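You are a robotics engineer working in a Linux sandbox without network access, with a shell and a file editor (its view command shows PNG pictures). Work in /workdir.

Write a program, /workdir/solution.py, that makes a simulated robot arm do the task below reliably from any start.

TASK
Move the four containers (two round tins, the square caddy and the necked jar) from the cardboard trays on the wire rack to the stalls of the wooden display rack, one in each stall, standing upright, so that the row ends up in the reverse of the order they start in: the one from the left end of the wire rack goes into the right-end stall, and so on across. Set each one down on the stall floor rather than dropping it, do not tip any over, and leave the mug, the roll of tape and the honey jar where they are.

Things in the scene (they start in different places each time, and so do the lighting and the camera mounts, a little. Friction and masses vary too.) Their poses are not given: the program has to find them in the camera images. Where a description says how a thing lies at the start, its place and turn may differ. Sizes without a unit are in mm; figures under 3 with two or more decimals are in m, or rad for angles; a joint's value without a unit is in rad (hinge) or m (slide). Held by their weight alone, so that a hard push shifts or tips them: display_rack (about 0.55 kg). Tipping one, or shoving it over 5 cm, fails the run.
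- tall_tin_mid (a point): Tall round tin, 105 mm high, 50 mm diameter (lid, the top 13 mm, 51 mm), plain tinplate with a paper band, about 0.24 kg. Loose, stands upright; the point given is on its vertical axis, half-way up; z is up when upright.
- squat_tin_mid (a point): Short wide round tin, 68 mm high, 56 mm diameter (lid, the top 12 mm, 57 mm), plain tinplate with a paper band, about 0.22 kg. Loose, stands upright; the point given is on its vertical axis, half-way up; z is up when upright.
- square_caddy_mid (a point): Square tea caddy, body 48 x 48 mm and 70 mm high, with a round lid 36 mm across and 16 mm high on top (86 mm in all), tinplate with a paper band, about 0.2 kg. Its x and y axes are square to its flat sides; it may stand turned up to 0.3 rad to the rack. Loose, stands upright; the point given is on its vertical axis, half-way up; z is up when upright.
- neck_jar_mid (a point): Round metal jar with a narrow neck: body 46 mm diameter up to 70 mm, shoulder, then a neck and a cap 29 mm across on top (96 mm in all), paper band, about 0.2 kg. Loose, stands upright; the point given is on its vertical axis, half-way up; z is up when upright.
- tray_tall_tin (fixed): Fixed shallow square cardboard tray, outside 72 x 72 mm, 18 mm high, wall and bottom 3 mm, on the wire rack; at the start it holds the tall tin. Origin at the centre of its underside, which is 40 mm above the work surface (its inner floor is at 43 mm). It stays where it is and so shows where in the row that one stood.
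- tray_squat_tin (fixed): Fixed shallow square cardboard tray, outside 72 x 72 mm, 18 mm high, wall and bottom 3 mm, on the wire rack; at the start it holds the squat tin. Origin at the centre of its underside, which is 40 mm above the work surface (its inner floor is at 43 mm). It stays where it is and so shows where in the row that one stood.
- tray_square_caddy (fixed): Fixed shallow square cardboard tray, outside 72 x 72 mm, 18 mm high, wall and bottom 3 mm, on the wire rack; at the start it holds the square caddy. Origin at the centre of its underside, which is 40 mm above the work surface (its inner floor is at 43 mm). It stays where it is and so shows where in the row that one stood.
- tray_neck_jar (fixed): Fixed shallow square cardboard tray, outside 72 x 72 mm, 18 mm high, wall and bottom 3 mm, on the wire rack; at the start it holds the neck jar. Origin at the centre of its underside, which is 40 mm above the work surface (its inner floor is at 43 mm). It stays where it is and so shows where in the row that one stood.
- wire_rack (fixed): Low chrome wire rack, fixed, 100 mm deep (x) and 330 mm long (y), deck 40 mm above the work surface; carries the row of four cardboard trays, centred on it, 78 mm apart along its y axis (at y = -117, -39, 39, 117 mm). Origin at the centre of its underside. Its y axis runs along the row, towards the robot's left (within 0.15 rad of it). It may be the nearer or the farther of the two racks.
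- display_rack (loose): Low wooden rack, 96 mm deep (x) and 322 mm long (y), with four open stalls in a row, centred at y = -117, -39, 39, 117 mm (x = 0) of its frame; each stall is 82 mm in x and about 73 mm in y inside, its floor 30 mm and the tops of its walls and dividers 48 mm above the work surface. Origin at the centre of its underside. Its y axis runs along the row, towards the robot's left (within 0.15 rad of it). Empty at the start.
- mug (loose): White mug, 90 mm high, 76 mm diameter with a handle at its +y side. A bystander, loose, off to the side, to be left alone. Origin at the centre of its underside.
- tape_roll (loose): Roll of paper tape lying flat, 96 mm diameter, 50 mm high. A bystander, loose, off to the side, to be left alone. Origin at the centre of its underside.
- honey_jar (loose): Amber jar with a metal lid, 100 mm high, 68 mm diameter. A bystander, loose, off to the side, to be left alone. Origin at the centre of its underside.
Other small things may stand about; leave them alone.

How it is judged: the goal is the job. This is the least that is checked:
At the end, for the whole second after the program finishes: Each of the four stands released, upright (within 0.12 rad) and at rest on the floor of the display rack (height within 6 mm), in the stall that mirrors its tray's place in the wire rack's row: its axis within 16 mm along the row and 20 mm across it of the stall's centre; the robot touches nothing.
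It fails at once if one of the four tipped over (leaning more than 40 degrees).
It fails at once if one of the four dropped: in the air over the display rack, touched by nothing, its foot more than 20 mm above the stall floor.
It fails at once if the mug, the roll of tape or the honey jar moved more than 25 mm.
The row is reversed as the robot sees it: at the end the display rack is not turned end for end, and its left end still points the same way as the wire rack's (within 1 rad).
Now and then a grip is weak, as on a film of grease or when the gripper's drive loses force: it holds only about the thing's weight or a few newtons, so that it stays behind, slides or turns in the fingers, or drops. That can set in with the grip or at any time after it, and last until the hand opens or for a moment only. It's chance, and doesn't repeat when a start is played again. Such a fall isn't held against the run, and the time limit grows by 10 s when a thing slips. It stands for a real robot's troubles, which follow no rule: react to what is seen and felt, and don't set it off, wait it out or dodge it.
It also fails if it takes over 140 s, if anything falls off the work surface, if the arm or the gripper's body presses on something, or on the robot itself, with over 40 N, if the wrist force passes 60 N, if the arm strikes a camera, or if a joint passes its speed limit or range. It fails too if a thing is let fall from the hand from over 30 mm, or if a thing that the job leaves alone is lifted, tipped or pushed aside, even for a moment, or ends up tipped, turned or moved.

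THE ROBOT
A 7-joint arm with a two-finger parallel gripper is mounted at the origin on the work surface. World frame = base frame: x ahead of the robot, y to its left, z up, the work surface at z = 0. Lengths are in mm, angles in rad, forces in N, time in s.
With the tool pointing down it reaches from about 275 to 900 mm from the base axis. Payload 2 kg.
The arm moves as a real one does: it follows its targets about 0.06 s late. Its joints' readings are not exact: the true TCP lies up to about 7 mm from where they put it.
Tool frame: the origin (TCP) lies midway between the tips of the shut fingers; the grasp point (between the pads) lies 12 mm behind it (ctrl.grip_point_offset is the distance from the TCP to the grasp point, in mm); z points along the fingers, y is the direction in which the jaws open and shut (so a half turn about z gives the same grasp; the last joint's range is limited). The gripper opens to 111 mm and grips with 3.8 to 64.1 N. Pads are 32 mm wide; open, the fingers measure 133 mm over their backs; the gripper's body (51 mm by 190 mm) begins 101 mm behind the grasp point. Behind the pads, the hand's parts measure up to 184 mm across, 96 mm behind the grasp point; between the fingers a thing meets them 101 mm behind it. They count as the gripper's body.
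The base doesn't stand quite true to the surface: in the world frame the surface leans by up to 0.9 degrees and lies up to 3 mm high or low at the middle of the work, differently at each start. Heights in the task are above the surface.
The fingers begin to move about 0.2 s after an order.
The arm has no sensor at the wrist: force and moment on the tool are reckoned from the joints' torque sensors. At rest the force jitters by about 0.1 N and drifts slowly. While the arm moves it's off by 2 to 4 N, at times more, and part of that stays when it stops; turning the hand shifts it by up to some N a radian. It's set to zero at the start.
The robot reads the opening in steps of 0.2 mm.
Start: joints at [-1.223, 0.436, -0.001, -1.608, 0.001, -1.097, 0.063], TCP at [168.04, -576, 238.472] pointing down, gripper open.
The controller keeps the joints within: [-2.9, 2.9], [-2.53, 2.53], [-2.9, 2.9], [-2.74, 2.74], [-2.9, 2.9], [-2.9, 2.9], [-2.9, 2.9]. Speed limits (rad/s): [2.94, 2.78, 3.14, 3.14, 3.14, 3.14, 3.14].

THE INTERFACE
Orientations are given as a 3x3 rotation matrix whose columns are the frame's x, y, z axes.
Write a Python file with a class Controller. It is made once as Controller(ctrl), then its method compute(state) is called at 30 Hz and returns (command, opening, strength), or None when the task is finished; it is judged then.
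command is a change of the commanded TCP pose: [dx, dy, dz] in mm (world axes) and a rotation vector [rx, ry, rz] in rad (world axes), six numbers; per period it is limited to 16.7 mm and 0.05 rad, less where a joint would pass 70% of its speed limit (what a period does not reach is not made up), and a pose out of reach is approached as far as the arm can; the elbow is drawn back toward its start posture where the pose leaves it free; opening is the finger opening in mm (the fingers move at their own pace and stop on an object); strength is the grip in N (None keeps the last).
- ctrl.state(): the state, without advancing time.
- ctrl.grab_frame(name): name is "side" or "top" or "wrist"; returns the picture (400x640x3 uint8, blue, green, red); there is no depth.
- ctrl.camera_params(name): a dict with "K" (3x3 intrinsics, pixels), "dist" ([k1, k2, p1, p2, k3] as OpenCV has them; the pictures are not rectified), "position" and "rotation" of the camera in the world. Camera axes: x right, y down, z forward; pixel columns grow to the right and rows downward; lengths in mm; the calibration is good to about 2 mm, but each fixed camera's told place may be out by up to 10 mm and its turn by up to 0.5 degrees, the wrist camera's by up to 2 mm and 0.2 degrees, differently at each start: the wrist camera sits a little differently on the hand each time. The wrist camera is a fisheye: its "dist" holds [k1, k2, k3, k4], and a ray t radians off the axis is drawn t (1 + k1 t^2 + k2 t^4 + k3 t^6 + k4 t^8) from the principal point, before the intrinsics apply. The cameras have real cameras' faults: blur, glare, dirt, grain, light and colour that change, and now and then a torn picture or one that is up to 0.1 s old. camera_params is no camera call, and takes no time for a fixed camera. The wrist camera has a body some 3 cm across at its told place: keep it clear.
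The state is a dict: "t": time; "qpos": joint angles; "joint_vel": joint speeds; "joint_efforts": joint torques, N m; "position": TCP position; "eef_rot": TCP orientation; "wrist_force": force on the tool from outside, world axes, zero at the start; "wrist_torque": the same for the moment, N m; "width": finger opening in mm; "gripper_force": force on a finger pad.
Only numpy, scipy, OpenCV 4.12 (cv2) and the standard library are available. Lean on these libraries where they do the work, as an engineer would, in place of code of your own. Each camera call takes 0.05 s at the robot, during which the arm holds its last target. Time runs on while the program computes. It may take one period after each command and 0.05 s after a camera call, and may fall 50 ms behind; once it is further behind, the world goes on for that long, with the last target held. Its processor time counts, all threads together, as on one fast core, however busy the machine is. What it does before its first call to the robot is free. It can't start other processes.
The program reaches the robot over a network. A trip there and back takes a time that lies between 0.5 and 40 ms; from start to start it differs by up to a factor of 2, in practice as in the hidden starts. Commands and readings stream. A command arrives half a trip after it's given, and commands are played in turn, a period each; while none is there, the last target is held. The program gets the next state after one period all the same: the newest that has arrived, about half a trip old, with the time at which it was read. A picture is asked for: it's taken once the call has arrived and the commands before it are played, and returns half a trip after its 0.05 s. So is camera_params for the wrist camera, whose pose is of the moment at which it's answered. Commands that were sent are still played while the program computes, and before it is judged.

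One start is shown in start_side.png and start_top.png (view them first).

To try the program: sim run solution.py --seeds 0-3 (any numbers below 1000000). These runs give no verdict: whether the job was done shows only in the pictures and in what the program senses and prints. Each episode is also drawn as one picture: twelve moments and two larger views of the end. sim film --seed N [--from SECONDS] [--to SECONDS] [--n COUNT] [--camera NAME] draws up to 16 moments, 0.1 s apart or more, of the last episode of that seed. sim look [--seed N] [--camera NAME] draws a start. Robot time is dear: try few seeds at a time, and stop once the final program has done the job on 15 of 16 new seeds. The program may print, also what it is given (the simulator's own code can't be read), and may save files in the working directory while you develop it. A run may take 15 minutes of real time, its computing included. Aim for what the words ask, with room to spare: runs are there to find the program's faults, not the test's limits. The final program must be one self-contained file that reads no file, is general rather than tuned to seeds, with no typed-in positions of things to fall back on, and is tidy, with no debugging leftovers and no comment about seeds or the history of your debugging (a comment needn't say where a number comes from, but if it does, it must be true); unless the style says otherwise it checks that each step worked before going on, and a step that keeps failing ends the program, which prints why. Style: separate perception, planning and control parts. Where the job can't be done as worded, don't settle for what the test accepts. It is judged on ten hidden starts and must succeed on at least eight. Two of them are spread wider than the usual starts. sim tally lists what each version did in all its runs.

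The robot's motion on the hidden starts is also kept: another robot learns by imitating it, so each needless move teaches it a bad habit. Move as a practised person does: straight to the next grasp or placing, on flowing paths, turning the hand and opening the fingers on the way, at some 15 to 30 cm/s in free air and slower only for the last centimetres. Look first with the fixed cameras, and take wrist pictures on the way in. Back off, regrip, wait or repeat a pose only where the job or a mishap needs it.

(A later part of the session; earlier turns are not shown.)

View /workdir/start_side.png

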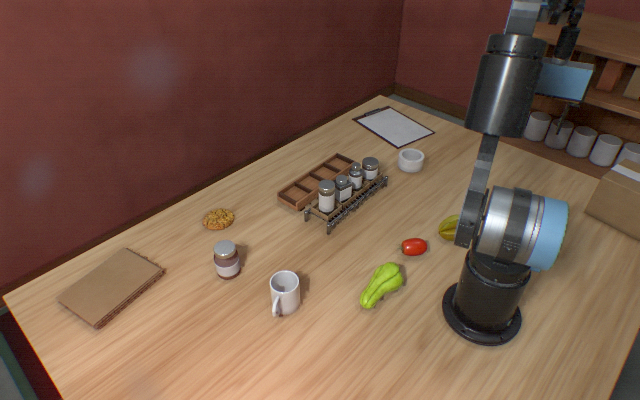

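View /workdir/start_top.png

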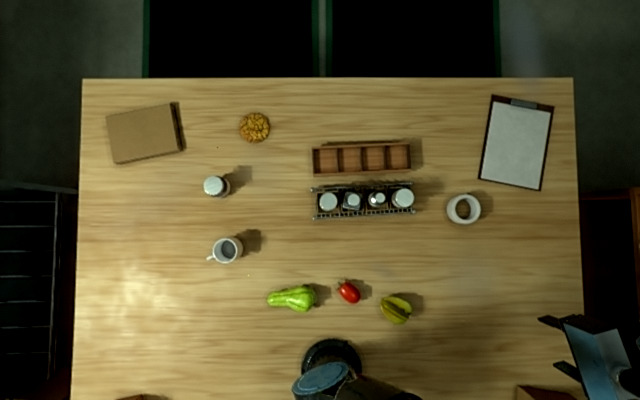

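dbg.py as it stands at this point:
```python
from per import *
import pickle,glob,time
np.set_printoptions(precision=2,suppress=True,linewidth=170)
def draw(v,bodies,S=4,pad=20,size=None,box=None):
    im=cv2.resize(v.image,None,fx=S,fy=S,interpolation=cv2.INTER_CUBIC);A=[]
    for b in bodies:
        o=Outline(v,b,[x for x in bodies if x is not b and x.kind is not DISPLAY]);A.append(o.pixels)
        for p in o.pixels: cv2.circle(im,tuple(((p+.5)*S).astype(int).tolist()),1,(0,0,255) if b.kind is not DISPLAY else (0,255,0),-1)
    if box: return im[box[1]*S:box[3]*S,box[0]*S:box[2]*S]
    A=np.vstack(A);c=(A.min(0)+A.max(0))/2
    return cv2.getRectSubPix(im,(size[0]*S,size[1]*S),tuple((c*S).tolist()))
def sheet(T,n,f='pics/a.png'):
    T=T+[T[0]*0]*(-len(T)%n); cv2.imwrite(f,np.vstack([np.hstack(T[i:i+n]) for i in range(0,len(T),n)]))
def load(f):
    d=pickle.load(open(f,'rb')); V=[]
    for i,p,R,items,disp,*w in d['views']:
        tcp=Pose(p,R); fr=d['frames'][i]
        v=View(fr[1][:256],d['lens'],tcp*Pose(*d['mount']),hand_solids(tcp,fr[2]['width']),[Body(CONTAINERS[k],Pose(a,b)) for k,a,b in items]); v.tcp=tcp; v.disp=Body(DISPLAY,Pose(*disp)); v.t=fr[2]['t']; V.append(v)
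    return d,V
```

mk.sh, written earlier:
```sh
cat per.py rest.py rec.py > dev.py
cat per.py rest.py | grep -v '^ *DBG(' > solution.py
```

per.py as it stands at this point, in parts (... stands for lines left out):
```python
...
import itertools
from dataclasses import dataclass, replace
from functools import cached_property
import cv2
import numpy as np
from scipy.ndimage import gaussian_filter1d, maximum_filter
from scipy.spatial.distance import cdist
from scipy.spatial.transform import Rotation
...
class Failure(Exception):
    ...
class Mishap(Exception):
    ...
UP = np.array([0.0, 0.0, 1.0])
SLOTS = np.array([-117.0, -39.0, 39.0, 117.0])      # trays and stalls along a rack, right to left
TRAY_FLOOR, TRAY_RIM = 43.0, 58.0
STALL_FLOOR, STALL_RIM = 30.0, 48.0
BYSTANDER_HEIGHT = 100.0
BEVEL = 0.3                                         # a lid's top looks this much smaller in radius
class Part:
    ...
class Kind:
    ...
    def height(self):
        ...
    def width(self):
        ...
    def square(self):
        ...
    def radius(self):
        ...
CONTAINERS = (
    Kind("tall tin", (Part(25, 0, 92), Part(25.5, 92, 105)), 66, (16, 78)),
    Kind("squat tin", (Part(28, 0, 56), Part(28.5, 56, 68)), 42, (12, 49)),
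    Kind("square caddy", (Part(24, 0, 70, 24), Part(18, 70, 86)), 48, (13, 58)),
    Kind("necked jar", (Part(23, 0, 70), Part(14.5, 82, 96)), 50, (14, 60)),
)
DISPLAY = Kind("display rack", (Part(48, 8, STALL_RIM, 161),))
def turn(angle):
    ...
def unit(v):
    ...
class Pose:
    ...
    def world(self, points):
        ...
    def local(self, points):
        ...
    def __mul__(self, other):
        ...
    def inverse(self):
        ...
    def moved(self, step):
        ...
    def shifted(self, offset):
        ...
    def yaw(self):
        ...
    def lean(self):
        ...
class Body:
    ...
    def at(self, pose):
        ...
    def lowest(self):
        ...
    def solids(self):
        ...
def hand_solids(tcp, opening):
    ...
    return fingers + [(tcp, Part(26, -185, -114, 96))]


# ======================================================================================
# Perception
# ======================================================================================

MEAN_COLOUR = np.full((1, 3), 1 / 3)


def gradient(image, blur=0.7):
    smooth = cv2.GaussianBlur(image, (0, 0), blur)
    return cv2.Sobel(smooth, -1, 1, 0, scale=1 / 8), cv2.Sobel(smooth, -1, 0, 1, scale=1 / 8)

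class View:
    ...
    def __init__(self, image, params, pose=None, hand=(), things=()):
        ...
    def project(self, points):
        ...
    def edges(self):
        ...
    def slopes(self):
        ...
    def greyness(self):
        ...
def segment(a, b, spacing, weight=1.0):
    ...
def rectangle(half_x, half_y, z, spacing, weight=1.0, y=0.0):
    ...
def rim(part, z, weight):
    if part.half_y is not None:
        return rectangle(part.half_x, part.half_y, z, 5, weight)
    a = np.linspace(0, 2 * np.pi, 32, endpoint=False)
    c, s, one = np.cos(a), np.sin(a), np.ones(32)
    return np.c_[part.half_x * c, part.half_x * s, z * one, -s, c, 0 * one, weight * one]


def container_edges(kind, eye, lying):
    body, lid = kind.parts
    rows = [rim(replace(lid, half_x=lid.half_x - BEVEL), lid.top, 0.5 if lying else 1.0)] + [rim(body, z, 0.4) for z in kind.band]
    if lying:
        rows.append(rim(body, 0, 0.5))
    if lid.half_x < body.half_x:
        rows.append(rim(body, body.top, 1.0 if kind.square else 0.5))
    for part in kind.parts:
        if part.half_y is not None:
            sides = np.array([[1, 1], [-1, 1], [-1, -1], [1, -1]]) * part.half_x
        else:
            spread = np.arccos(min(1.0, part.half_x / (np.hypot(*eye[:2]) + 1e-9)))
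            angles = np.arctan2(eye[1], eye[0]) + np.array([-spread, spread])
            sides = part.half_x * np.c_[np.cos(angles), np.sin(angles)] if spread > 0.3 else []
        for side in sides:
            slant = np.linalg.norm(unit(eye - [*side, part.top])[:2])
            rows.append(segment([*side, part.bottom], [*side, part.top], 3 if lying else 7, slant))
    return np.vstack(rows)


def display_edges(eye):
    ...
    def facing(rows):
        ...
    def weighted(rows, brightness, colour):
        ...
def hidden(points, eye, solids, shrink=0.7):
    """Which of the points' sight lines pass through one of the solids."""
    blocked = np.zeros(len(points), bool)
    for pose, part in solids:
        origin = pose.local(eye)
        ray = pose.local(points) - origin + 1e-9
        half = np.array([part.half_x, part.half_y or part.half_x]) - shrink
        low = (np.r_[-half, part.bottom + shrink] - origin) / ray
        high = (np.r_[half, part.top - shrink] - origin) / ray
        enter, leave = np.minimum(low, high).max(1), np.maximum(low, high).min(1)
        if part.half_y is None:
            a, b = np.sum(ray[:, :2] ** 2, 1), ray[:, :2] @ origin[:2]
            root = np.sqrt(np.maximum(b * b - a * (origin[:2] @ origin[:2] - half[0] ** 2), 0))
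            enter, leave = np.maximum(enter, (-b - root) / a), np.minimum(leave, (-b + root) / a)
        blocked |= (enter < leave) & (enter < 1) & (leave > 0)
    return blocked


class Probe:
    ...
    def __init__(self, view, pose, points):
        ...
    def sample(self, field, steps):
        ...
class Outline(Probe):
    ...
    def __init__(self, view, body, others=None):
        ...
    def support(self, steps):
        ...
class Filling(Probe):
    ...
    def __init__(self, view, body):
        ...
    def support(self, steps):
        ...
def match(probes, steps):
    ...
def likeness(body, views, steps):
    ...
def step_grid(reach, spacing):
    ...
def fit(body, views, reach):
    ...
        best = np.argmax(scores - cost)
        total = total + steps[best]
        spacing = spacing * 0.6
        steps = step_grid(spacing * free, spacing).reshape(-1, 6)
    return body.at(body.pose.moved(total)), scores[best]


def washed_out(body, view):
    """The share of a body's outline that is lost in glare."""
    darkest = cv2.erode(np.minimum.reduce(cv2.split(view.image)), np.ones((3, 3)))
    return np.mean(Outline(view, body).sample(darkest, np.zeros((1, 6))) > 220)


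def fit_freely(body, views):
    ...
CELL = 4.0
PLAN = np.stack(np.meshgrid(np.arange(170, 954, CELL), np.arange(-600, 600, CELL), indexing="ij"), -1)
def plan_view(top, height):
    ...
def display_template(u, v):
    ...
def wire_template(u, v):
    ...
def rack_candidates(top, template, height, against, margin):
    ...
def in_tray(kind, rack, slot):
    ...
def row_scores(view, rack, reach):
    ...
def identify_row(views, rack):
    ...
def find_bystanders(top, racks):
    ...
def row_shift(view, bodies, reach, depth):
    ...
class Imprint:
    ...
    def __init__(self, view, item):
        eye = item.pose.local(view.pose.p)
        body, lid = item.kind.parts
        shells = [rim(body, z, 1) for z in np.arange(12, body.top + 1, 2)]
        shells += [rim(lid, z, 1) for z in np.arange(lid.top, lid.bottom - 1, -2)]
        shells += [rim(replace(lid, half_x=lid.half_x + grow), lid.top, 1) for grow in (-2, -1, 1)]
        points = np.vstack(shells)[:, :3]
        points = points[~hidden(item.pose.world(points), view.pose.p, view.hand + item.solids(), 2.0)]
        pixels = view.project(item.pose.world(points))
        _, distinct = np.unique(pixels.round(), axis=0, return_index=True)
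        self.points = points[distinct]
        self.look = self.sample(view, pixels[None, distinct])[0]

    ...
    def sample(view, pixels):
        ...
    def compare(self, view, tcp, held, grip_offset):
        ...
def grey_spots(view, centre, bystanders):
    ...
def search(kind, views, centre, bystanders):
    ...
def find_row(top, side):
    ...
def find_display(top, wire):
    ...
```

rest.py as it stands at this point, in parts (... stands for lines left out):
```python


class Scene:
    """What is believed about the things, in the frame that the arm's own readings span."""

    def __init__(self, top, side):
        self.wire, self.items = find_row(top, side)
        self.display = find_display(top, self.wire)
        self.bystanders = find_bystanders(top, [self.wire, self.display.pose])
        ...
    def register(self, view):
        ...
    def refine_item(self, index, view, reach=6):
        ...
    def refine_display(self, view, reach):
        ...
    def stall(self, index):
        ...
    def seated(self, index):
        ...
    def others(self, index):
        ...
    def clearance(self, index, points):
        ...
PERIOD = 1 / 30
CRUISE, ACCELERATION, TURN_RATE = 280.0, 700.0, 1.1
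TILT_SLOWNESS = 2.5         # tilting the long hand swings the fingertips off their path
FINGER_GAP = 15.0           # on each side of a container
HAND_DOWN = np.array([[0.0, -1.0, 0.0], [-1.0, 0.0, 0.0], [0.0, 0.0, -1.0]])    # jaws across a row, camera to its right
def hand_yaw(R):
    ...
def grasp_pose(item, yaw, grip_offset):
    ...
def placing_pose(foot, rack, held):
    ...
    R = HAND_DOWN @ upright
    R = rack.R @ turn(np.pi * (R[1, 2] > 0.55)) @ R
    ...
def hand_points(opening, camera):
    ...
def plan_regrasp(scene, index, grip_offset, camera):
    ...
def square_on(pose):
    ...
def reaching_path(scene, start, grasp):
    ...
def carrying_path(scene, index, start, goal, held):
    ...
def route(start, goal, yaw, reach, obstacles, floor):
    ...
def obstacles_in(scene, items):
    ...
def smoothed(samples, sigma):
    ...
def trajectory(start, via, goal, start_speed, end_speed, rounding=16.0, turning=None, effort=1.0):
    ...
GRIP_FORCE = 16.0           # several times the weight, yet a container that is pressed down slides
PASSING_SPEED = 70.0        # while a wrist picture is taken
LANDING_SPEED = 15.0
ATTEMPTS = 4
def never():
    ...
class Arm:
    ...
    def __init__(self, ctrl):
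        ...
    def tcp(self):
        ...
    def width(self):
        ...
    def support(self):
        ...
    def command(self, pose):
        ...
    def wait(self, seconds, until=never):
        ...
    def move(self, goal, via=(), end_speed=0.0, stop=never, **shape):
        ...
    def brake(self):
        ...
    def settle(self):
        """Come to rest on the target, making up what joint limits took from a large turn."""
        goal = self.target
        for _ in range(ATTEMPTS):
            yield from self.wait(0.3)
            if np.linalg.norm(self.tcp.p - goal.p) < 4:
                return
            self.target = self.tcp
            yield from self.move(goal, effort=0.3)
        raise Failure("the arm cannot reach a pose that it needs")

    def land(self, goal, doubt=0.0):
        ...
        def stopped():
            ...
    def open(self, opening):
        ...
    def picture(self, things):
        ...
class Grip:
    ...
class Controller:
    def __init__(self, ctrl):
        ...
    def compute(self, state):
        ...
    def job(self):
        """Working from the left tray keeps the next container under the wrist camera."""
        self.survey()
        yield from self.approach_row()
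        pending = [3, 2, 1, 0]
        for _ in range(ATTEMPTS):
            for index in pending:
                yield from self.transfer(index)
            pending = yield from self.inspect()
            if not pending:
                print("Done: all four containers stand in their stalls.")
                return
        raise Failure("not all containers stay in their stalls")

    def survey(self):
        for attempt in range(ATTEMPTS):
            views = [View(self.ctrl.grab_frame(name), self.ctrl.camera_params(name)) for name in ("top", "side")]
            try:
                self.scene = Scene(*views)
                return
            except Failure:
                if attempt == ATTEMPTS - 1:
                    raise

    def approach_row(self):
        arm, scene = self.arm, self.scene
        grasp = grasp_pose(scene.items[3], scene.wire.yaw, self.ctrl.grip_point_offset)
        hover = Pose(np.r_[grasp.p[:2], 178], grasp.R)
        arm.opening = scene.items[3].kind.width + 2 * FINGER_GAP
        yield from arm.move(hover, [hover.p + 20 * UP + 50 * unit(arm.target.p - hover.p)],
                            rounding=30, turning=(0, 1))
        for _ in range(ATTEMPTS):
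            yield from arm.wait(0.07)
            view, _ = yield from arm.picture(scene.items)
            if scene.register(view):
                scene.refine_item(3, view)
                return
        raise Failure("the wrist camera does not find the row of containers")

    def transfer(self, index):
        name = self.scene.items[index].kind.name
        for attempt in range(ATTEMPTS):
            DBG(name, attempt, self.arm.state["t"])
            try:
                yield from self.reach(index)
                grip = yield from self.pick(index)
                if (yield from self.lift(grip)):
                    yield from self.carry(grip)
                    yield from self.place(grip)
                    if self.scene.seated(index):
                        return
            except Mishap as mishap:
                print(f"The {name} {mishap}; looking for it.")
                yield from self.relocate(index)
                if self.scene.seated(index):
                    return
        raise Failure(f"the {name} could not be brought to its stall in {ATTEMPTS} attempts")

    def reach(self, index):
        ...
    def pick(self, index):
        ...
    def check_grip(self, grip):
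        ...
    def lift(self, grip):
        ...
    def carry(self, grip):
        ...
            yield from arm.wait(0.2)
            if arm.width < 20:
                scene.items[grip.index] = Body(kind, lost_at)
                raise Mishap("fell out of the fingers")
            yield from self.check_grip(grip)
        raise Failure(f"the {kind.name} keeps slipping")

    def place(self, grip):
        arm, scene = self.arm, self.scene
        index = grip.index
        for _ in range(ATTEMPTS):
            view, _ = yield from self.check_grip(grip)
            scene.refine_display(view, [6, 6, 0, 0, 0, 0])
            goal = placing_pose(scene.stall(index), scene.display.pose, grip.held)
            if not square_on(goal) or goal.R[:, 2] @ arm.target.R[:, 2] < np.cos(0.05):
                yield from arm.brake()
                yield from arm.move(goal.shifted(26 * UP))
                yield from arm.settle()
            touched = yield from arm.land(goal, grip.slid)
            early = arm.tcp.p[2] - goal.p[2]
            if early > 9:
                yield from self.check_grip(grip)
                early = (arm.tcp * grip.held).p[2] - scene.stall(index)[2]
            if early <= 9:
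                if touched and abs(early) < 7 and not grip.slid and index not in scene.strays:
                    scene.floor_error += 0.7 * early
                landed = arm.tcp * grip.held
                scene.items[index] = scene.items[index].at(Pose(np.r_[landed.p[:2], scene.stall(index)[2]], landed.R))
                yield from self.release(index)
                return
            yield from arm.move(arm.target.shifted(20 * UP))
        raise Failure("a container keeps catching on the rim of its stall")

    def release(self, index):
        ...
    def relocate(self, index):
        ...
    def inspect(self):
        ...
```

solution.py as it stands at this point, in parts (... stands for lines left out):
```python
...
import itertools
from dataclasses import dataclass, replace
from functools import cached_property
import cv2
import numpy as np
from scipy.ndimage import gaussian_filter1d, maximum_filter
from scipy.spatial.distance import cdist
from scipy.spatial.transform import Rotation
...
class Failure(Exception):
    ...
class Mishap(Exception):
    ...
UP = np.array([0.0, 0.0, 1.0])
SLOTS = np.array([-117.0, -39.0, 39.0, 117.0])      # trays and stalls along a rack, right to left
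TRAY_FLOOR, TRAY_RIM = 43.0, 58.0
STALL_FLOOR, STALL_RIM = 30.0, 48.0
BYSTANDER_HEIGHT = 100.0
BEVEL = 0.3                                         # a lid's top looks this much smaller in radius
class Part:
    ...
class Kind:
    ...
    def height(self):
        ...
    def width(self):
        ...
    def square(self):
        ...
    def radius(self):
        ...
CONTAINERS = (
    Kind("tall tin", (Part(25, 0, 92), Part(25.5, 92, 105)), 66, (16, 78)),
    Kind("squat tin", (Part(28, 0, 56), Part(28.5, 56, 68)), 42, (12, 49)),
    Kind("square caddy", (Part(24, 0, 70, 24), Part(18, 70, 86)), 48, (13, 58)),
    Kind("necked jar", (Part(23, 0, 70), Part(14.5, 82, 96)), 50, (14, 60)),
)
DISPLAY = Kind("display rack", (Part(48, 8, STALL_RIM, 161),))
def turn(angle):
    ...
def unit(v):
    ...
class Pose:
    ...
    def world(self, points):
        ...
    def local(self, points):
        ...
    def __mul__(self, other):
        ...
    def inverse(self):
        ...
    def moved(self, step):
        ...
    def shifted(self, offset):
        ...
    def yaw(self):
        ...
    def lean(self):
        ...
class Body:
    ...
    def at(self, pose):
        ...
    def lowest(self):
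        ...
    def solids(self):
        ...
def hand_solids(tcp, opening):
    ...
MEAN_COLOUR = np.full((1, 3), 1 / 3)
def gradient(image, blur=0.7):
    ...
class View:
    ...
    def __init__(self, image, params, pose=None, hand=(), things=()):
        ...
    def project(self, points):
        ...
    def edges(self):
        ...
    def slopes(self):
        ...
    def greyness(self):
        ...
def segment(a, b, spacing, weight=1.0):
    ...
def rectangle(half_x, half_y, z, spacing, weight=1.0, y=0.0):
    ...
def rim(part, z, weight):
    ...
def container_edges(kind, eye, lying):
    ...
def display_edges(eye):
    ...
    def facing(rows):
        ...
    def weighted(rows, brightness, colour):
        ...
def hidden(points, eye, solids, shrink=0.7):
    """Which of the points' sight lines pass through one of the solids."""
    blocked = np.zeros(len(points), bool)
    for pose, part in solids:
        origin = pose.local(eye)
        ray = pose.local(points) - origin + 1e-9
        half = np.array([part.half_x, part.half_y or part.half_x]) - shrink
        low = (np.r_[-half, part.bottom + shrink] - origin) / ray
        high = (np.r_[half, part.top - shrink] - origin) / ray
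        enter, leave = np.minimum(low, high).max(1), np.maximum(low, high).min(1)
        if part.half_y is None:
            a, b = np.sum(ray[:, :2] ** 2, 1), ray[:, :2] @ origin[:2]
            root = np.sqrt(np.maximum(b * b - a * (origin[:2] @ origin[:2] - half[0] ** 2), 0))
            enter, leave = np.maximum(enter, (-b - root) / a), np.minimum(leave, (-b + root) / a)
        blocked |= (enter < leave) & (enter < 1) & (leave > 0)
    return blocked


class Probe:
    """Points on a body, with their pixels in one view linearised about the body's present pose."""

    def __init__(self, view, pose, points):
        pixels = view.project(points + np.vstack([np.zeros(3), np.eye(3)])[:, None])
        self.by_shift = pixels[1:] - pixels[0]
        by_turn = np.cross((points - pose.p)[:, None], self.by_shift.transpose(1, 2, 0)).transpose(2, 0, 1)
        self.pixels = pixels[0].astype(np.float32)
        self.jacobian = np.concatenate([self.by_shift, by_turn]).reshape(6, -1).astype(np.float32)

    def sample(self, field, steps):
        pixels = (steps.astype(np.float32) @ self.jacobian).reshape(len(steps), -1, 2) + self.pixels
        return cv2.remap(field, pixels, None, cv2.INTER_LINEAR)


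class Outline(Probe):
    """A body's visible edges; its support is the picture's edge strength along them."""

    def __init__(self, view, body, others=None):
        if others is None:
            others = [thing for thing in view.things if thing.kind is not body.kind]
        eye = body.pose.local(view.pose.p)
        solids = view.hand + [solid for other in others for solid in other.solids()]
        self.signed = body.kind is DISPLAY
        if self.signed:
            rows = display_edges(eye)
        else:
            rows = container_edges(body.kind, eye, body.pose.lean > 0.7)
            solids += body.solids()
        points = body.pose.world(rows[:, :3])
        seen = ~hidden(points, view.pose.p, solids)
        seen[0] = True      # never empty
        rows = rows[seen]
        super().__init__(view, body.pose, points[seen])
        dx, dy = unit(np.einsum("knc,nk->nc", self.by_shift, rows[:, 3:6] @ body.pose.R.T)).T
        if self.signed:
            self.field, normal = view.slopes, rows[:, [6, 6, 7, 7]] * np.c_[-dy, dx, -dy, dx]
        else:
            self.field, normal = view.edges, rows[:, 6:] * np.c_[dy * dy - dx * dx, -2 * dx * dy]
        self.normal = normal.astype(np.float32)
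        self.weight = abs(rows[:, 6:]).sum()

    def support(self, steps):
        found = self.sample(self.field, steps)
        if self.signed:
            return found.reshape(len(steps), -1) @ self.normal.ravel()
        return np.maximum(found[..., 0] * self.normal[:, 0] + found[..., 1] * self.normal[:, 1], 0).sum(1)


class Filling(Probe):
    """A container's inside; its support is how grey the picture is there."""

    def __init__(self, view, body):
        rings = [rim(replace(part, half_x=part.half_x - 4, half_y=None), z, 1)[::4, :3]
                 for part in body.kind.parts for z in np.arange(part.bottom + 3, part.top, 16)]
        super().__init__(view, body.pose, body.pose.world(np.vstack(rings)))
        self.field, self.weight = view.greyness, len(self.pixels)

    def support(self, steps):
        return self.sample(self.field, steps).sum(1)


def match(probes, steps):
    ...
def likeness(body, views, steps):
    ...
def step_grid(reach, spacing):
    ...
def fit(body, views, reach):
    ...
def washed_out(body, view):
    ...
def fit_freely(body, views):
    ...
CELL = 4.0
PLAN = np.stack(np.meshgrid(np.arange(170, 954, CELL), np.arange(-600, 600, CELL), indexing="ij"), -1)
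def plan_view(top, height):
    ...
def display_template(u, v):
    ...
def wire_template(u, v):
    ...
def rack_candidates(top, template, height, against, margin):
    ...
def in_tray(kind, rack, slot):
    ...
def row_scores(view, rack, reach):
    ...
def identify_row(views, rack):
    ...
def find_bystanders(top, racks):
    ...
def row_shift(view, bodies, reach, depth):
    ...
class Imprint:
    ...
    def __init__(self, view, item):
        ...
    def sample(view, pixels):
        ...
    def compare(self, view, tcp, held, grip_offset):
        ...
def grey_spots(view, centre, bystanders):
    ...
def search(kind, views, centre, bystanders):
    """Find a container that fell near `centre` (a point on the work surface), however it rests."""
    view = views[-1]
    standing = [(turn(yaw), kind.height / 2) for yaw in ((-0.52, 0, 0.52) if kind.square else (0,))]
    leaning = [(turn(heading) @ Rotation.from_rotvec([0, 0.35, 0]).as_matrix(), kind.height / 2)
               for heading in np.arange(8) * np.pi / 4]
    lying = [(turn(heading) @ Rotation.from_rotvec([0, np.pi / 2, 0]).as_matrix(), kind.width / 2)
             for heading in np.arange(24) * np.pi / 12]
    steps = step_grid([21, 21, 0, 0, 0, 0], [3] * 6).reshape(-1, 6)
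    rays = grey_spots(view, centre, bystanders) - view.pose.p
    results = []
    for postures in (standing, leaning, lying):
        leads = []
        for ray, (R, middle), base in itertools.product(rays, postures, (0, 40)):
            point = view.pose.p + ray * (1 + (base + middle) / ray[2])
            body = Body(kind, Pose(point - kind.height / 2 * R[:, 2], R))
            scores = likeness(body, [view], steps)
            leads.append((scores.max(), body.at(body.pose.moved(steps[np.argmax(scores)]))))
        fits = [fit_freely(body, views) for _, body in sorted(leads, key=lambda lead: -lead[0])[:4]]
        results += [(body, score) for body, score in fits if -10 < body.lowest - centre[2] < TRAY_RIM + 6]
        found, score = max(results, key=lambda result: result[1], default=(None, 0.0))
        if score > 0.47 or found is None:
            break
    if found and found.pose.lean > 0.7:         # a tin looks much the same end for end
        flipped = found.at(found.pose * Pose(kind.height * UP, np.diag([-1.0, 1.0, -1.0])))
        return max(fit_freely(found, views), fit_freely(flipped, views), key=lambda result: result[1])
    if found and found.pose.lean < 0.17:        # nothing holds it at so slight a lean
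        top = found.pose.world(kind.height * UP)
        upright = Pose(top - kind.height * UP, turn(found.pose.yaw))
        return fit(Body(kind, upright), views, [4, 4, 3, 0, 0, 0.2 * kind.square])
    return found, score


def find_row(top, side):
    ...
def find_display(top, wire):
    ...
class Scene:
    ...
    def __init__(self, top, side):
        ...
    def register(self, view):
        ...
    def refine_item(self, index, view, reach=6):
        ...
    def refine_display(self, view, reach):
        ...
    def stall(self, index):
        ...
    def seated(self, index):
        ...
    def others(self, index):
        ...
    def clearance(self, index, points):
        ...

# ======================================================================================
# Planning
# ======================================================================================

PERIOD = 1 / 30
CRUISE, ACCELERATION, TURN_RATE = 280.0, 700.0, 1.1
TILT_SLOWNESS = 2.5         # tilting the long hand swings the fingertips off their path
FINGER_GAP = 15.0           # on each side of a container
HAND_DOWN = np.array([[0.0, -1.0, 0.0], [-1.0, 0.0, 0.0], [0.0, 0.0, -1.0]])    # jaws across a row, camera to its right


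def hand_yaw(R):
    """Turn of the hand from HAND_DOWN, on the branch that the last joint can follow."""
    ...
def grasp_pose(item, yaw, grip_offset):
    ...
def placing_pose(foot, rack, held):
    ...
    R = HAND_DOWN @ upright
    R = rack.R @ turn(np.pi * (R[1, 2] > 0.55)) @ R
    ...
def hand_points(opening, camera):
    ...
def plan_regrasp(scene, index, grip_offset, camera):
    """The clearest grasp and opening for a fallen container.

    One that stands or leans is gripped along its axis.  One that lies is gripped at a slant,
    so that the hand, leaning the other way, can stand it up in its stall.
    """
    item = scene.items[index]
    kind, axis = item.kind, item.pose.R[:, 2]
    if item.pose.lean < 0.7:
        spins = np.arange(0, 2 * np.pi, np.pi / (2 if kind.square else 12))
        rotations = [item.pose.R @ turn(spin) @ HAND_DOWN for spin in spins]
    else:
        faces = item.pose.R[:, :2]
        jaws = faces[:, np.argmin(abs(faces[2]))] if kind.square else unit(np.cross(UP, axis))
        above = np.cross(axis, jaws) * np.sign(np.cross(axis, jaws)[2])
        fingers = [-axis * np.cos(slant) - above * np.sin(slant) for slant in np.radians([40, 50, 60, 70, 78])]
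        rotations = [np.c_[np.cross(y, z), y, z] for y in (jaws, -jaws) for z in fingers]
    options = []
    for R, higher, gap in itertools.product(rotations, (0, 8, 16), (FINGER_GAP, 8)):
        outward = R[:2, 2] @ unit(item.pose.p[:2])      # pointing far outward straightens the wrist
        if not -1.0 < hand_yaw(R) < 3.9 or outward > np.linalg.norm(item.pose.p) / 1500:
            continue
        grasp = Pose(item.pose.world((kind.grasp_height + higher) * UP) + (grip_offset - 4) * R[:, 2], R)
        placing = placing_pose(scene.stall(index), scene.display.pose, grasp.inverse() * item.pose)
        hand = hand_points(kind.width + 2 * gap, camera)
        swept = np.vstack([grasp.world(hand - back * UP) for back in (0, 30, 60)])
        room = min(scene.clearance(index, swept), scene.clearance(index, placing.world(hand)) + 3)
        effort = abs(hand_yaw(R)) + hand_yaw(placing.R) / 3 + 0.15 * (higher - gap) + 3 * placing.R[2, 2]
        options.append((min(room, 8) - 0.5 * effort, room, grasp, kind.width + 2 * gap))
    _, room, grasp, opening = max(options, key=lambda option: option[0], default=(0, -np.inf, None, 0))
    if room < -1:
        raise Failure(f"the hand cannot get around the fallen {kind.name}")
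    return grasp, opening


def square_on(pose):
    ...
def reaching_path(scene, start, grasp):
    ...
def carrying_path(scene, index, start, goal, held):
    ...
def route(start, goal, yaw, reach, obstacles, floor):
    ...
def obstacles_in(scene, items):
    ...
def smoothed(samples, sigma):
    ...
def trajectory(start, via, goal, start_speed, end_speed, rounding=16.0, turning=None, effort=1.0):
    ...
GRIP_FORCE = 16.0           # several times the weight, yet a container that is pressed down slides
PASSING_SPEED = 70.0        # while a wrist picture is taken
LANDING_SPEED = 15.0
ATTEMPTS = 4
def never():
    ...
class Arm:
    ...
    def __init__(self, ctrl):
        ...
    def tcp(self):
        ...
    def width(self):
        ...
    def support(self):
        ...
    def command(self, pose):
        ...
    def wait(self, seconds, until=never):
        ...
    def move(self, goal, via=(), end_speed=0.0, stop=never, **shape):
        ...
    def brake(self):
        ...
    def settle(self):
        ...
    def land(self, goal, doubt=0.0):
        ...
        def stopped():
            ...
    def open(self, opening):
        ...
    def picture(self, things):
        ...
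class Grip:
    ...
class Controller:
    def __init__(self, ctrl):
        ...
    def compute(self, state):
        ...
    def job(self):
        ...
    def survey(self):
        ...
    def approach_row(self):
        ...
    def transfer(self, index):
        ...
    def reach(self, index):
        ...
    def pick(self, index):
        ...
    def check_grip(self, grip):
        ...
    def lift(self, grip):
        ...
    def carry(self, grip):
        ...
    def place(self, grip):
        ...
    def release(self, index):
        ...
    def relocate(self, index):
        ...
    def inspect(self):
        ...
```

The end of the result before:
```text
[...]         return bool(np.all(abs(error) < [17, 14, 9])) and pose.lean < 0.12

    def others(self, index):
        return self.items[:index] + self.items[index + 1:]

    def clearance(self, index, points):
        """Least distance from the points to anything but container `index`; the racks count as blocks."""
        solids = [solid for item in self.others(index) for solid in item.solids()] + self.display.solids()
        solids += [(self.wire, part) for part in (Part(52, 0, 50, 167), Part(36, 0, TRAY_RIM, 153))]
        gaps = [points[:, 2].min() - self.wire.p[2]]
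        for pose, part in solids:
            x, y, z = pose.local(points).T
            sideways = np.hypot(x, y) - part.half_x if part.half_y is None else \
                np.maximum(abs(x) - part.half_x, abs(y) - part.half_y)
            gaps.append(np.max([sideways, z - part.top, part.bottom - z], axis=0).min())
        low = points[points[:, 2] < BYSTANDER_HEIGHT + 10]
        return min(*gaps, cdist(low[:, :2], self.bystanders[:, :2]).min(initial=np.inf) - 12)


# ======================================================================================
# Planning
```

```bash
cd /workdir; python3 - <<'E'
import re
def rep(a,b):
    global s
    assert a in s,a; s=s.replace(a,b)
s=open('per.py').read()
rep("        eye = item.pose.local(view.pose.p)\n        body, lid = item","        body, lid = item")
rep("0.5 if lying else 1.0)] + [rim(body, z, 0.4) for z in kind.band]","0.5 if lying else 1.0)]\n    rows += [rim(body, z, 0.4) for z in kind.band]")
rep("def container_edges(kind, eye, lying):\n",'def container_edges(kind, eye, lying):\n    """Rims, band edges and side silhouettes as seen from `eye`, all in the container\'s frame."""\n')
i=s.index("def washed_out"); head,tail=s[:i],s[i:]
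B={}
for b in re.split(r"\n\n\n(?=\S)",tail.strip()):
    B[re.match(r"(?:def |class )?(\w+)",b).group(1)]=b
def h(t): return "# ---- %s "%t+"-"*(81-len(t))+"\n\n"
groups=[(None,"washed_out row_shift"),("The first look, with the fixed cameras","CELL plan_view display_template wire_template rack_candidates in_tray row_scores identify_row find_row find_display find_bystanders"),("Containers that slip or fall","Imprint grey_spots fit_freely search")]
out=head
for t,names in groups:
    out+=(h(t) if t else "")+"\n\n\n".join(B.pop(n) for n in names.split())+"\n\n\n"
assert not B,B.keys()
s=out.rstrip()+"\n"
rep("MEAN_COLOUR = np",h("Pictures, and fitting the things' edges to them")+"MEAN_COLOUR = np")
open('per.py','w').write(s)
s=open('rest.py').read()
rep("class Scene:",h("The state of the scene")+"class Scene:")
rep("        for attempt in range(ATTEMPTS):\n            DBG(name, attempt,","        for _ in range(ATTEMPTS):\n            DBG(name,")
rep('''            sideways = np.hypot(x, y) - part.half_x if part.half_y is None else \\
                np.maximum(abs(x) - part.half_x, abs(y) - part.half_y)
''','''            if part.half_y is None:
                sideways = np.hypot(x, y) - part.half_x
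            else:
                sideways = np.maximum(abs(x) - part.half_x, abs(y) - part.half_y)
''')
rep("    def place(self, grip):\n",'    def place(self, grip):\n        """Lower the container onto its stall\'s floor; let go only once it rests at that height."""\n')
rep("    def approach_row(self):\n",'    def approach_row(self):\n        """Go to just above the first container and correct the overhead estimates from there."""\n')
open('rest.py','w').write(s)
E
sh mk.sh; mv r/* old/; sim run dev.py --seeds 24 | grep -v -e printed; grep -e item -e check -e stall r/*.txt | paste - - -; mv r/* old/
(cat per.py rest.py rec.py inj.py; echo "WHEN=(.6,1.5);HOLD=.4;EXTRA=4") > devi.py; sim run devi.py --seeds 28-33 | grep -v -e printed -e drawn; for f in r/*.txt; do echo $f; sed -n '/carry/,$p' $f | grep -v -e rack -e item; done
```

```text
seed 24: ran (27.22 s, 0.28 s of it while the program computed)
  peaks (forces smoothed over 0.04 s; joint_speed as a share of its limit): {'wrist_N': 25.74, 'joint_speed': 0.24}
    Done: all four containers stand in their stalls.
    saved r/16047528
seed 24 drawn, picture: /workdir/pics/film_74_24.png
1 run
  item tall tin [-1.5 -0.5  0. ] 0.00 0.21	  item tall tin [-1.2 -0.8  0. ] 0.00 0.20	  item squat tin [-1.5  0.5  0. ] 0.00 0.59
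  check 0.00 0.00 49.77 15.99	  check 0.00 0.00 49.77 15.99	  item tall tin [ 1.1 -0.2  0. ] 0.00 0.46
  in stall [ 0.9 -0.1  0. ] 0.00	  item squat tin [ 0.9 -0.5  0. ] 0.00 0.30	  item necked jar [-1.  -1.5  0. ] 0.00 0.53
  check 0.00 0.00 55.86 15.98	  check 0.00 0.00 55.86 15.98	  item squat tin [1.6 0.5 0. ] 0.00 0.52
  in stall [2.  0.7 0. ] 0.00	  item necked jar [-0.2 -0.7  0. ] 0.00 0.27	  item square caddy [ 0.3 -3.   0. ] -0.05 0.45
  check 0.00 0.00 45.57 15.99	  check 0.00 0.00 45.57 15.99	  item necked jar [1.8 0.3 0. ] 0.00 0.36
  in stall [2.3 0.3 0. ] 0.00	  item square caddy [ 1.5 -0.7  0. ] 0.01 0.28	  check 0.00 0.00 48.30 15.83
  check 0.00 0.00 48.30 15.83	  item square caddy [ 2.  -3.3  0. ] 0.00 0.30	  in stall [ 2.9 -3.5  0. ] 0.00
  item tall tin [0.3 0.9 0. ] 0.00 0.48	  in stall [ 1.8  0.4 -5.1] 0.00	  item squat tin [ 0.3 -0.3  0. ] 0.00 0.60
  in stall [ 2.9  0.5 -3.9] 0.00	  item necked jar [-0.4  0.2  0. ] 0.00 0.49	  in stall [ 2.6  1.  -2. ] 0.00
  item square caddy [0.  1.3 0. ] 0.00 0.31	  in stall [ 2.7 -2.2  0. ] 0.00	
seed 28: ran (19.97 s, 1.27 s of it while the program computed)
  peaks (forces smoothed over 0.04 s; joint_speed as a share of its limit): {'wrist_N': 4.43, 'joint_speed': 0.77}
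    inject 0.65 6.15
    The tall tin fell out of the fingers; looking for it.
    Stopped: the arm cannot reach a pose that it needs.
    saved r/16081262
seed 29: ran (22.77 s, 1.38 s of it while the program computed)
  peaks (forces smoothed over 0.04 s; joint_speed as a share of its limit): {'wrist_N': 10.77, 'joint_speed': 0.38}
    inject 0.85 5.675
    The square caddy fell out of the fingers; looking for it.
    ok
    saved r/16085933
seed 30: ran (11.32 s, 0.49 s of it while the program computed)
  peaks (forces smoothed over 0.04 s; joint_speed as a share of its limit): {'wrist_N': 3.31, 'joint_speed': 0.29}
    inject 1.09 5.825
    The necked jar fell out of the fingers; looking for it.
    Stopped: the hand cannot get around the fallen necked jar.
    saved r/16069865
seed 31: ran (16.61 s, 0.53 s of it while the program computed)
  peaks (forces smoothed over 0.04 s; joint_speed as a share of its limit): {'wrist_N': 24.63, 'joint_speed': 0.25}
    inject 1.26 6.15
    The tall tin fell out of the fingers; looking for it.
    ok
    saved r/16082047
seed 32: ran (24.47 s, 2.62 s of it while the program computed)
  peaks (forces smoothed over 0.04 s; joint_speed as a share of its limit): {'wrist_N': 4.36, 'joint_speed': 0.42}
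    inject 1.47 6.9167
    The square caddy slipped in the fingers.
    The square caddy fell out of the fingers; looking for it.
    ok
    saved r/16108768
seed 33: ran (23.0 s, 0.62 s of it while the program computed)
  peaks (forces smoothed over 0.04 s; joint_speed as a share of its limit): {'wrist_N': 18.41, 'joint_speed': 0.37}
    inject 0.83 6.6583
    The squat tin fell out of the fingers; looking for it.
    ok
    saved r/16118640
6 run
r/16069865.txt
  carry 58.00
  found (array([-264.2,    5.2,    3.4]), np.float64(0.4076551427178385)) 0.51
  in stall [-302.3    9.1  -26.6] 0.41
necked jar 9.78
  regrasp -8.39 (np.float64(1.6904122840759084), np.float64(-0.9180529826184469)) 76.00
r/16081262.txt
  carry 58.00
  found (array([15.5, 80.5, 16.5]), np.float64(1.4551909999101194)) 0.40
  in stall [ 30.1 445.9 -13.9] 1.46
tall tin 10.22
  regrasp 9.09 (np.float64(1.2811927356887058), np.float64(-0.8350754678570889)) 80.00
r/16082047.txt
  carry 60.00
  check 20.00 0.20 20.16 0.00
  check 6.00 0.00 0.42 0.00
  found (array([26.8, 35.4, 43.9]), np.float64(0.0)) 0.65
  in stall [21.1 37.  16.4] 0.00
tall tin 10.01
  regrasp 43.50 (np.float64(-0.0738010014015198), np.float64(-1.0)) 80.00
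  grip 49.98 16.02 [-0.7  0.7 59.2] [ 0.2 -0.5  2. ]
  check 0.00 0.00 49.98 15.95
  carry 60.00
  check 0.00 0.00 49.98 15.95
  touch [-0.1 -0.1 -2.2] False [-2.9 -2.9 -3.3 16. ]
  in stall [-2.  -1.2  0. ] 0.00
r/16085933.txt
  carry 62.00
  found (array([-23.5,  67.4,  -5.5]), np.float64(1.4901161193847656e-08)) 0.40
  in stall [-89.3 214.4 -34.4] 0.00
square caddy 9.68
  regrasp 22.56 (np.float64(1.4943337027061854), np.float64(-0.9999999999999999)) 78.00
  grip 48.72 15.23 [-2.7 -0.3 41.1] [-6.4  0.8  3.8]
  check 0.00 0.00 48.72 15.67
  carry 152.00
  check 0.00 0.00 48.72 15.67
  touch [ 0.3 -0.6 -1.3] False [-0.1  0.6  2.2 13.3]
  in stall [ 0.2 -0.9  0. ] 0.00
r/16108768.txt
  carry 58.00
  check 6.00 0.40 38.22 0.00
  check 18.00 0.40 1.47 0.00
  found (array([ 4.2, 67.9, 51.5]), np.float64(1.3400664606521926)) 0.42
  in stall [ 4.8 55.6 22.6] 1.34
square caddy 10.65
  regrasp 6.80 (np.float64(0.3427421747392554), np.float64(-0.989280004669022)) 78.00
  grip 47.88 15.97 [59.3  0.5 16. ] [-1.9 -0.8 -2. ]
  check 0.00 0.00 47.88 15.97
  carry 100.00
  check 0.00 0.00 47.88 15.97
  touch [ 0.4 -0.9  1. ] False [-3.2  0.1  0.9  2.5]
  in stall [-1.4 -0.1  0. ] 0.00
r/16118640.txt
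  carry 56.00
  found (array([30.9, 85.8, -1. ]), np.float64(0.0)) 0.60
  in stall [ 86.2 160.3 -30.6] 0.00
squat tin 10.81
  regrasp 15.26 (np.float64(1.4680082242109198), np.float64(-1.0)) 86.00
  grip 55.86 17.94 [ 0.8 -2.5 35.2] [-1.8 -6.   3.3]
  check 0.00 0.00 55.86 17.48
  carry 146.00
  check 0.00 0.00 55.86 17.49
  touch [0.3 0.1 1.1] False [-1.2 -1.3 -1.2 13.8]
  in stall [ 0.8 -0.6  0. ] 0.00
```

```bash
cd /workdir; cat > v15.py <<'E'
from dbg import *
T=[]
for f in ('16069865','16081262'):
    d,V=load('r/%s.pkl'%f)
    T+=[cv2.resize(v.image[20:250,140:500],None,fx=2,fy=2,interpolation=cv2.INTER_CUBIC) for v in V[-2:]]
sheet(T,2)
for st,p,o in d['log'][250::14]: print(st['t'],st['qpos'],st['eef_rot'][:,2],p,st['position']-p)
E
python3 v15.py
```

View /workdir/pics/a.png

```text
9.0833 [ 0.22  0.68  0.1  -1.3  -0.07 -1.16  2.02] [-0. -0. -1.] [710.27 164.96 189.95] [-0.06  0.33 -0.36]
9.6333 [ 0.28  0.65  0.09 -1.37 -0.06 -1.12  2.07] [-0. -0. -1.] [665.31 213.98 182.74] [ 15.96 -19.01   2.64]
10.1 [ 0.35  0.62  0.08 -1.44 -0.05 -1.08  2.13] [ 0. -0. -1.] [648.26 232.58 180.  ] [ 0.06 -0.03  0.98]
11.6417 [ 0.35  0.6   0.08 -1.4  -0.05 -1.15  2.13] [-0. -0. -1.] [648.26 232.58 223.48] [  0.15   0.03 -10.99]
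12.1083 [ 0.25  0.56  0.16 -1.41  0.01 -1.15  1.82] [-0.01  0.1  -0.99] [648.26 232.58 226.49] [0.34 0.08 3.7 ]
12.575 [ 0.1   0.59  0.29 -1.37  0.09 -1.23  1.4 ] [-0.11  0.22 -0.97] [648.26 232.58 222.88] [ 0.29 -0.56  4.01]
13.0417 [ 0.02  0.7   0.4  -1.21  0.09 -1.45  1.07] [-0.28  0.26 -0.92] [648.26 232.58 219.31] [ 0.34 -0.37  3.96]
13.5083 [ 0.02  0.87  0.5  -0.97  0.01 -1.76  0.81] [-0.48  0.19 -0.86] [648.26 232.58 212.4 ] [ 0.94 -2.09  6.44]
13.975 [ 0.05  0.95  0.48 -0.94 -0.02 -1.76  0.72] [-0.52  0.16 -0.84] [655.86 229.04 142.64] [-5.62  1.51 20.84]
14.4417 [ 0.06  1.16  0.52 -0.53 -0.13 -1.98  0.67] [-0.52  0.15 -0.84] [750.59 184.96 134.42] [-23.58   7.36   4.92]
14.9083 [ 0.02  1.32  1.09 -0.29 -0.68 -2.15  0.67] [-0.53  0.16 -0.84] [778.5  171.97  79.18] [-18.65  17.13  22.93]
15.375 [ 0.02  1.33  1.01 -0.32 -0.62 -2.11  0.67] [-0.52  0.15 -0.84] [778.51 171.97  72.17] [-18.42  12.36   7.62]
15.8417 [ 0.01  1.37  1.3  -0.26 -0.93 -2.18  0.66] [-0.53  0.14 -0.84] [771.6  176.5   75.17] [-6.88  5.17  0.77]
16.3083 [-0.07  1.44  1.83 -0.29 -1.45 -2.26  0.66] [-0.53  0.15 -0.84] [778.51 171.97  72.17] [-8.88 -1.66 -1.41]
16.775 [-0.07  1.44  1.85 -0.29 -1.46 -2.27  0.66] [-0.53  0.15 -0.84] [773.74 172.4   71.05] [-4.03  0.41 -0.34]
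17.2417 [-0.07  1.44  1.87 -0.29 -1.47 -2.26  0.66] [-0.52  0.16 -0.84] [778.51 171.97  72.17] [-5.73 -1.01  0.87]
17.7083 [-0.07  1.44  1.87 -0.29 -1.47 -2.26  0.66] [-0.52  0.16 -0.84] [777.84 171.85  72.28] [-4.89 -0.95  0.72]
18.175 [-0.07  1.45  1.87 -0.29 -1.47 -2.26  0.66] [-0.52  0.16 -0.84] [772.07 171.74  71.84] [-0.17 -0.01 -0.01]
18.6417 [-0.07  1.45  1.87 -0.29 -1.48 -2.26  0.66] [-0.52  0.16 -0.84] [778.51 171.97  72.17] [-6.79 -0.67 -0.69]
```

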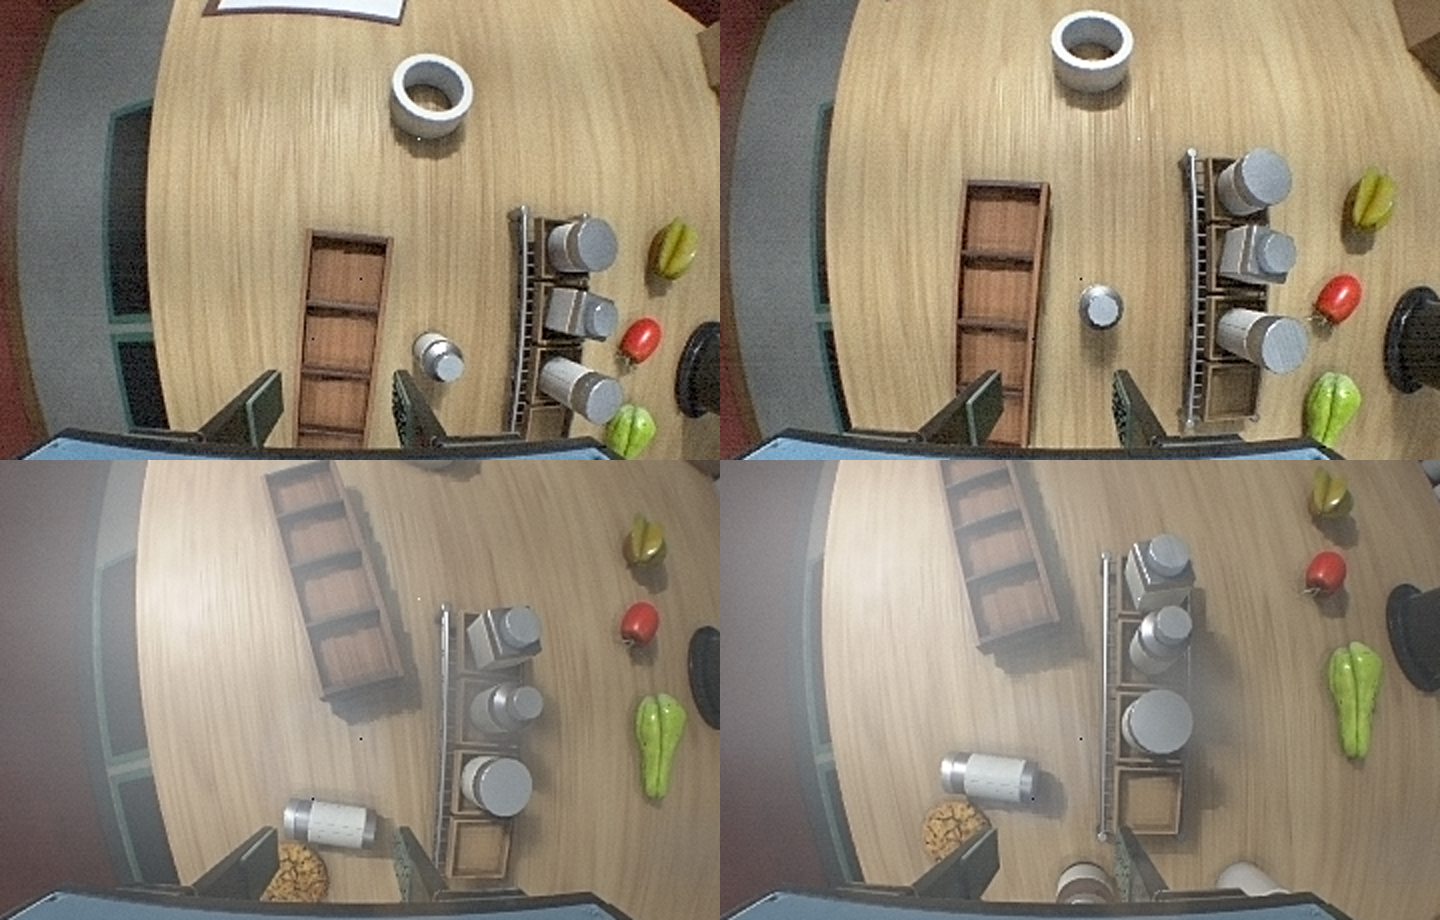

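```bash
cd /workdir; python3 - <<'E'
def rep(a,b):
    global s
    assert a in s,a; s=s.replace(a,b)
s=open('per.py').read()
rep('''        super().__init__(view, body.pose, body.pose.world(np.vstack(rings)))
        self.field, self.weight = view.greyness, len(self.pixels)
''','''        points = body.pose.world(np.vstack(rings))
        super().__init__(view, body.pose, points)
        others = [solid for thing in view.things if thing.kind is not body.kind for solid in thing.solids()]
        self.own = np.float32(~hidden(points, view.pose.p, others))
        self.field, self.weight = view.greyness, len(points)
''')
rep("self.sample(self.field, steps).sum(1)","self.sample(self.field, steps) @ self.own")
rep("how grey the picture is there.","how grey the picture is there, other containers apart.")
rep("        results += [(body, score) for body, score in fits if -10 < body.lowest - centre[2] < TRAY_RIM + 6]","        results += [(body, score - 0.001 * max(0, np.linalg.norm((body.pose.p - centre)[:2]) - 120))\n                    for body, score in fits if -10 < body.lowest - centre[2] < TRAY_RIM + 6]")
open('per.py','w').write(s)
s=open('rest.py').read()
rep('''        if not -1.0 < hand_yaw(R) < 3.9 or outward > np.linalg.norm(item.pose.p) / 1500:
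''','''        wrist = np.linalg.norm((item.pose.p - 400 * R[:, 2])[:2])
        if not -1.0 < hand_yaw(R) < 3.9 or outward > np.linalg.norm(item.pose.p) / 1500 or wrist > REACH:
''')
rep("TILT_SLOWNESS = ","REACH = 880.0\nTILT_SLOWNESS = ")
open('rest.py','w').write(s)
E
cat > v16.py <<'E'
from dbg import *
for f,n in (('r/16069865',3),('r/16081262',3),('r/16082047',5),('r/16085933',3),('r/16108768',5),('r/16118640',3),('old/15448556',3),('old/15474486',3)):
    d,V=load(f+'.pkl'); n=[i for i,v in enumerate(V) if i and v.tcp.p[2]>170][0]; V=V[n:n+2]; it=V[0].things[3]
    for v in V: v.things=v.things[:3]
    c=np.r_[it.pose.world(it.kind.height/2*UP)[:2],d['views'][n][5][2]]
    top=View(d['frames'][0][1],d['frames'][0][3]); by=find_bystanders(top,[Pose(*d['views'][0][5:7]),Pose(*d['views'][0][4])])
    b,q=search(it.kind,V,c,by); print(f,b.pose.p-c,round(b.pose.lean,2),round(q,2))
E
python3 v16.py; sh mk.sh; awk 'length>120' solution.py; grep -n DBG solution.py; sim run solution.py --seeds 100-107 | grep -v printed
```

```text
r/16069865 [-72.3   61.38  -5.73] 0.0 0.48
r/16081262 [15.53 80.54 16.54] 1.46 0.4
r/16082047 [26.78 35.38 43.86] 0.0 0.65
r/16085933 [-23.51  67.37  -5.49] 0.0 0.4
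r/16108768 [ 4.21 67.88 51.48] 1.34 0.42
r/16118640 [30.93 85.84 -0.98] 0.0 0.6
seed 100: ran (27.75 s, 0.25 s of it while the program computed)
  peaks (forces smoothed over 0.04 s; joint_speed as a share of its limit): {'wrist_N': 19.61, 'joint_speed': 0.3}
    Done: all four containers stand in their stalls.
seed 101: ran (29.57 s, 0.19 s of it while the program computed)
  peaks (forces smoothed over 0.04 s; joint_speed as a share of its limit): {'wrist_N': 27.36, 'joint_speed': 0.24}
    Done: all four containers stand in their stalls.
seed 102: ran (27.14 s, 0.28 s of it while the program computed)
  peaks (forces smoothed over 0.04 s; joint_speed as a share of its limit): {'wrist_N': 17.15, 'joint_speed': 0.29}
    Done: all four containers stand in their stalls.
seed 103: ran (28.07 s, 0.2 s of it while the program computed)
  peaks (forces smoothed over 0.04 s; joint_speed as a share of its limit): {'wrist_N': 27.61, 'joint_speed': 0.22}
    Done: all four containers stand in their stalls.
seed 104: ran (27.7 s, 0.21 s of it while the program computed)
  peaks (forces smoothed over 0.04 s; joint_speed as a share of its limit): {'wrist_N': 19.76, 'joint_speed': 0.3}
    Done: all four containers stand in their stalls.
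seed 105: ran (29.61 s, 0.19 s of it while the program computed)
  peaks (forces smoothed over 0.04 s; joint_speed as a share of its limit): {'wrist_N': 18.31, 'joint_speed': 0.27}
    Done: all four containers stand in their stalls.
seed 106: ran (27.94 s, 0.25 s of it while the program computed)
  peaks (forces smoothed over 0.04 s; joint_speed as a share of its limit): {'wrist_N': 29.5, 'joint_speed': 0.27}
    Done: all four containers stand in their stalls.
seed 107: ran (26.59 s, 0.35 s of it while the program computed)
  peaks (forces smoothed over 0.04 s; joint_speed as a share of its limit): {'wrist_N': 17.85, 'joint_speed': 0.26}
    Done: all four containers stand in their stalls.
seed 100 drawn, picture: /workdir/pics/film_88_100.png
seed 101 drawn, picture: /workdir/pics/film_88_101.png
seed 102 drawn, picture: /workdir/pics/film_88_102.png
seed 103 drawn, picture: /workdir/pics/film_88_103.png
seed 104 drawn, picture: /workdir/pics/film_88_104.png
seed 105 drawn, picture: /workdir/pics/film_88_105.png
seed 106 drawn, picture: /workdir/pics/film_88_106.png
seed 107 drawn, picture: /workdir/pics/film_88_107.png
8 run
Traceback (most recent call last):
  File "/workdir/v16.py", line 7, in <module>
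    b,q=search(it.kind,V,c,by); print(f,b.pose.p-c,round(b.pose.lean,2),round(q,2))
                                        ^^^^^^
AttributeError: 'NoneType' object has no attribute 'pose'
```

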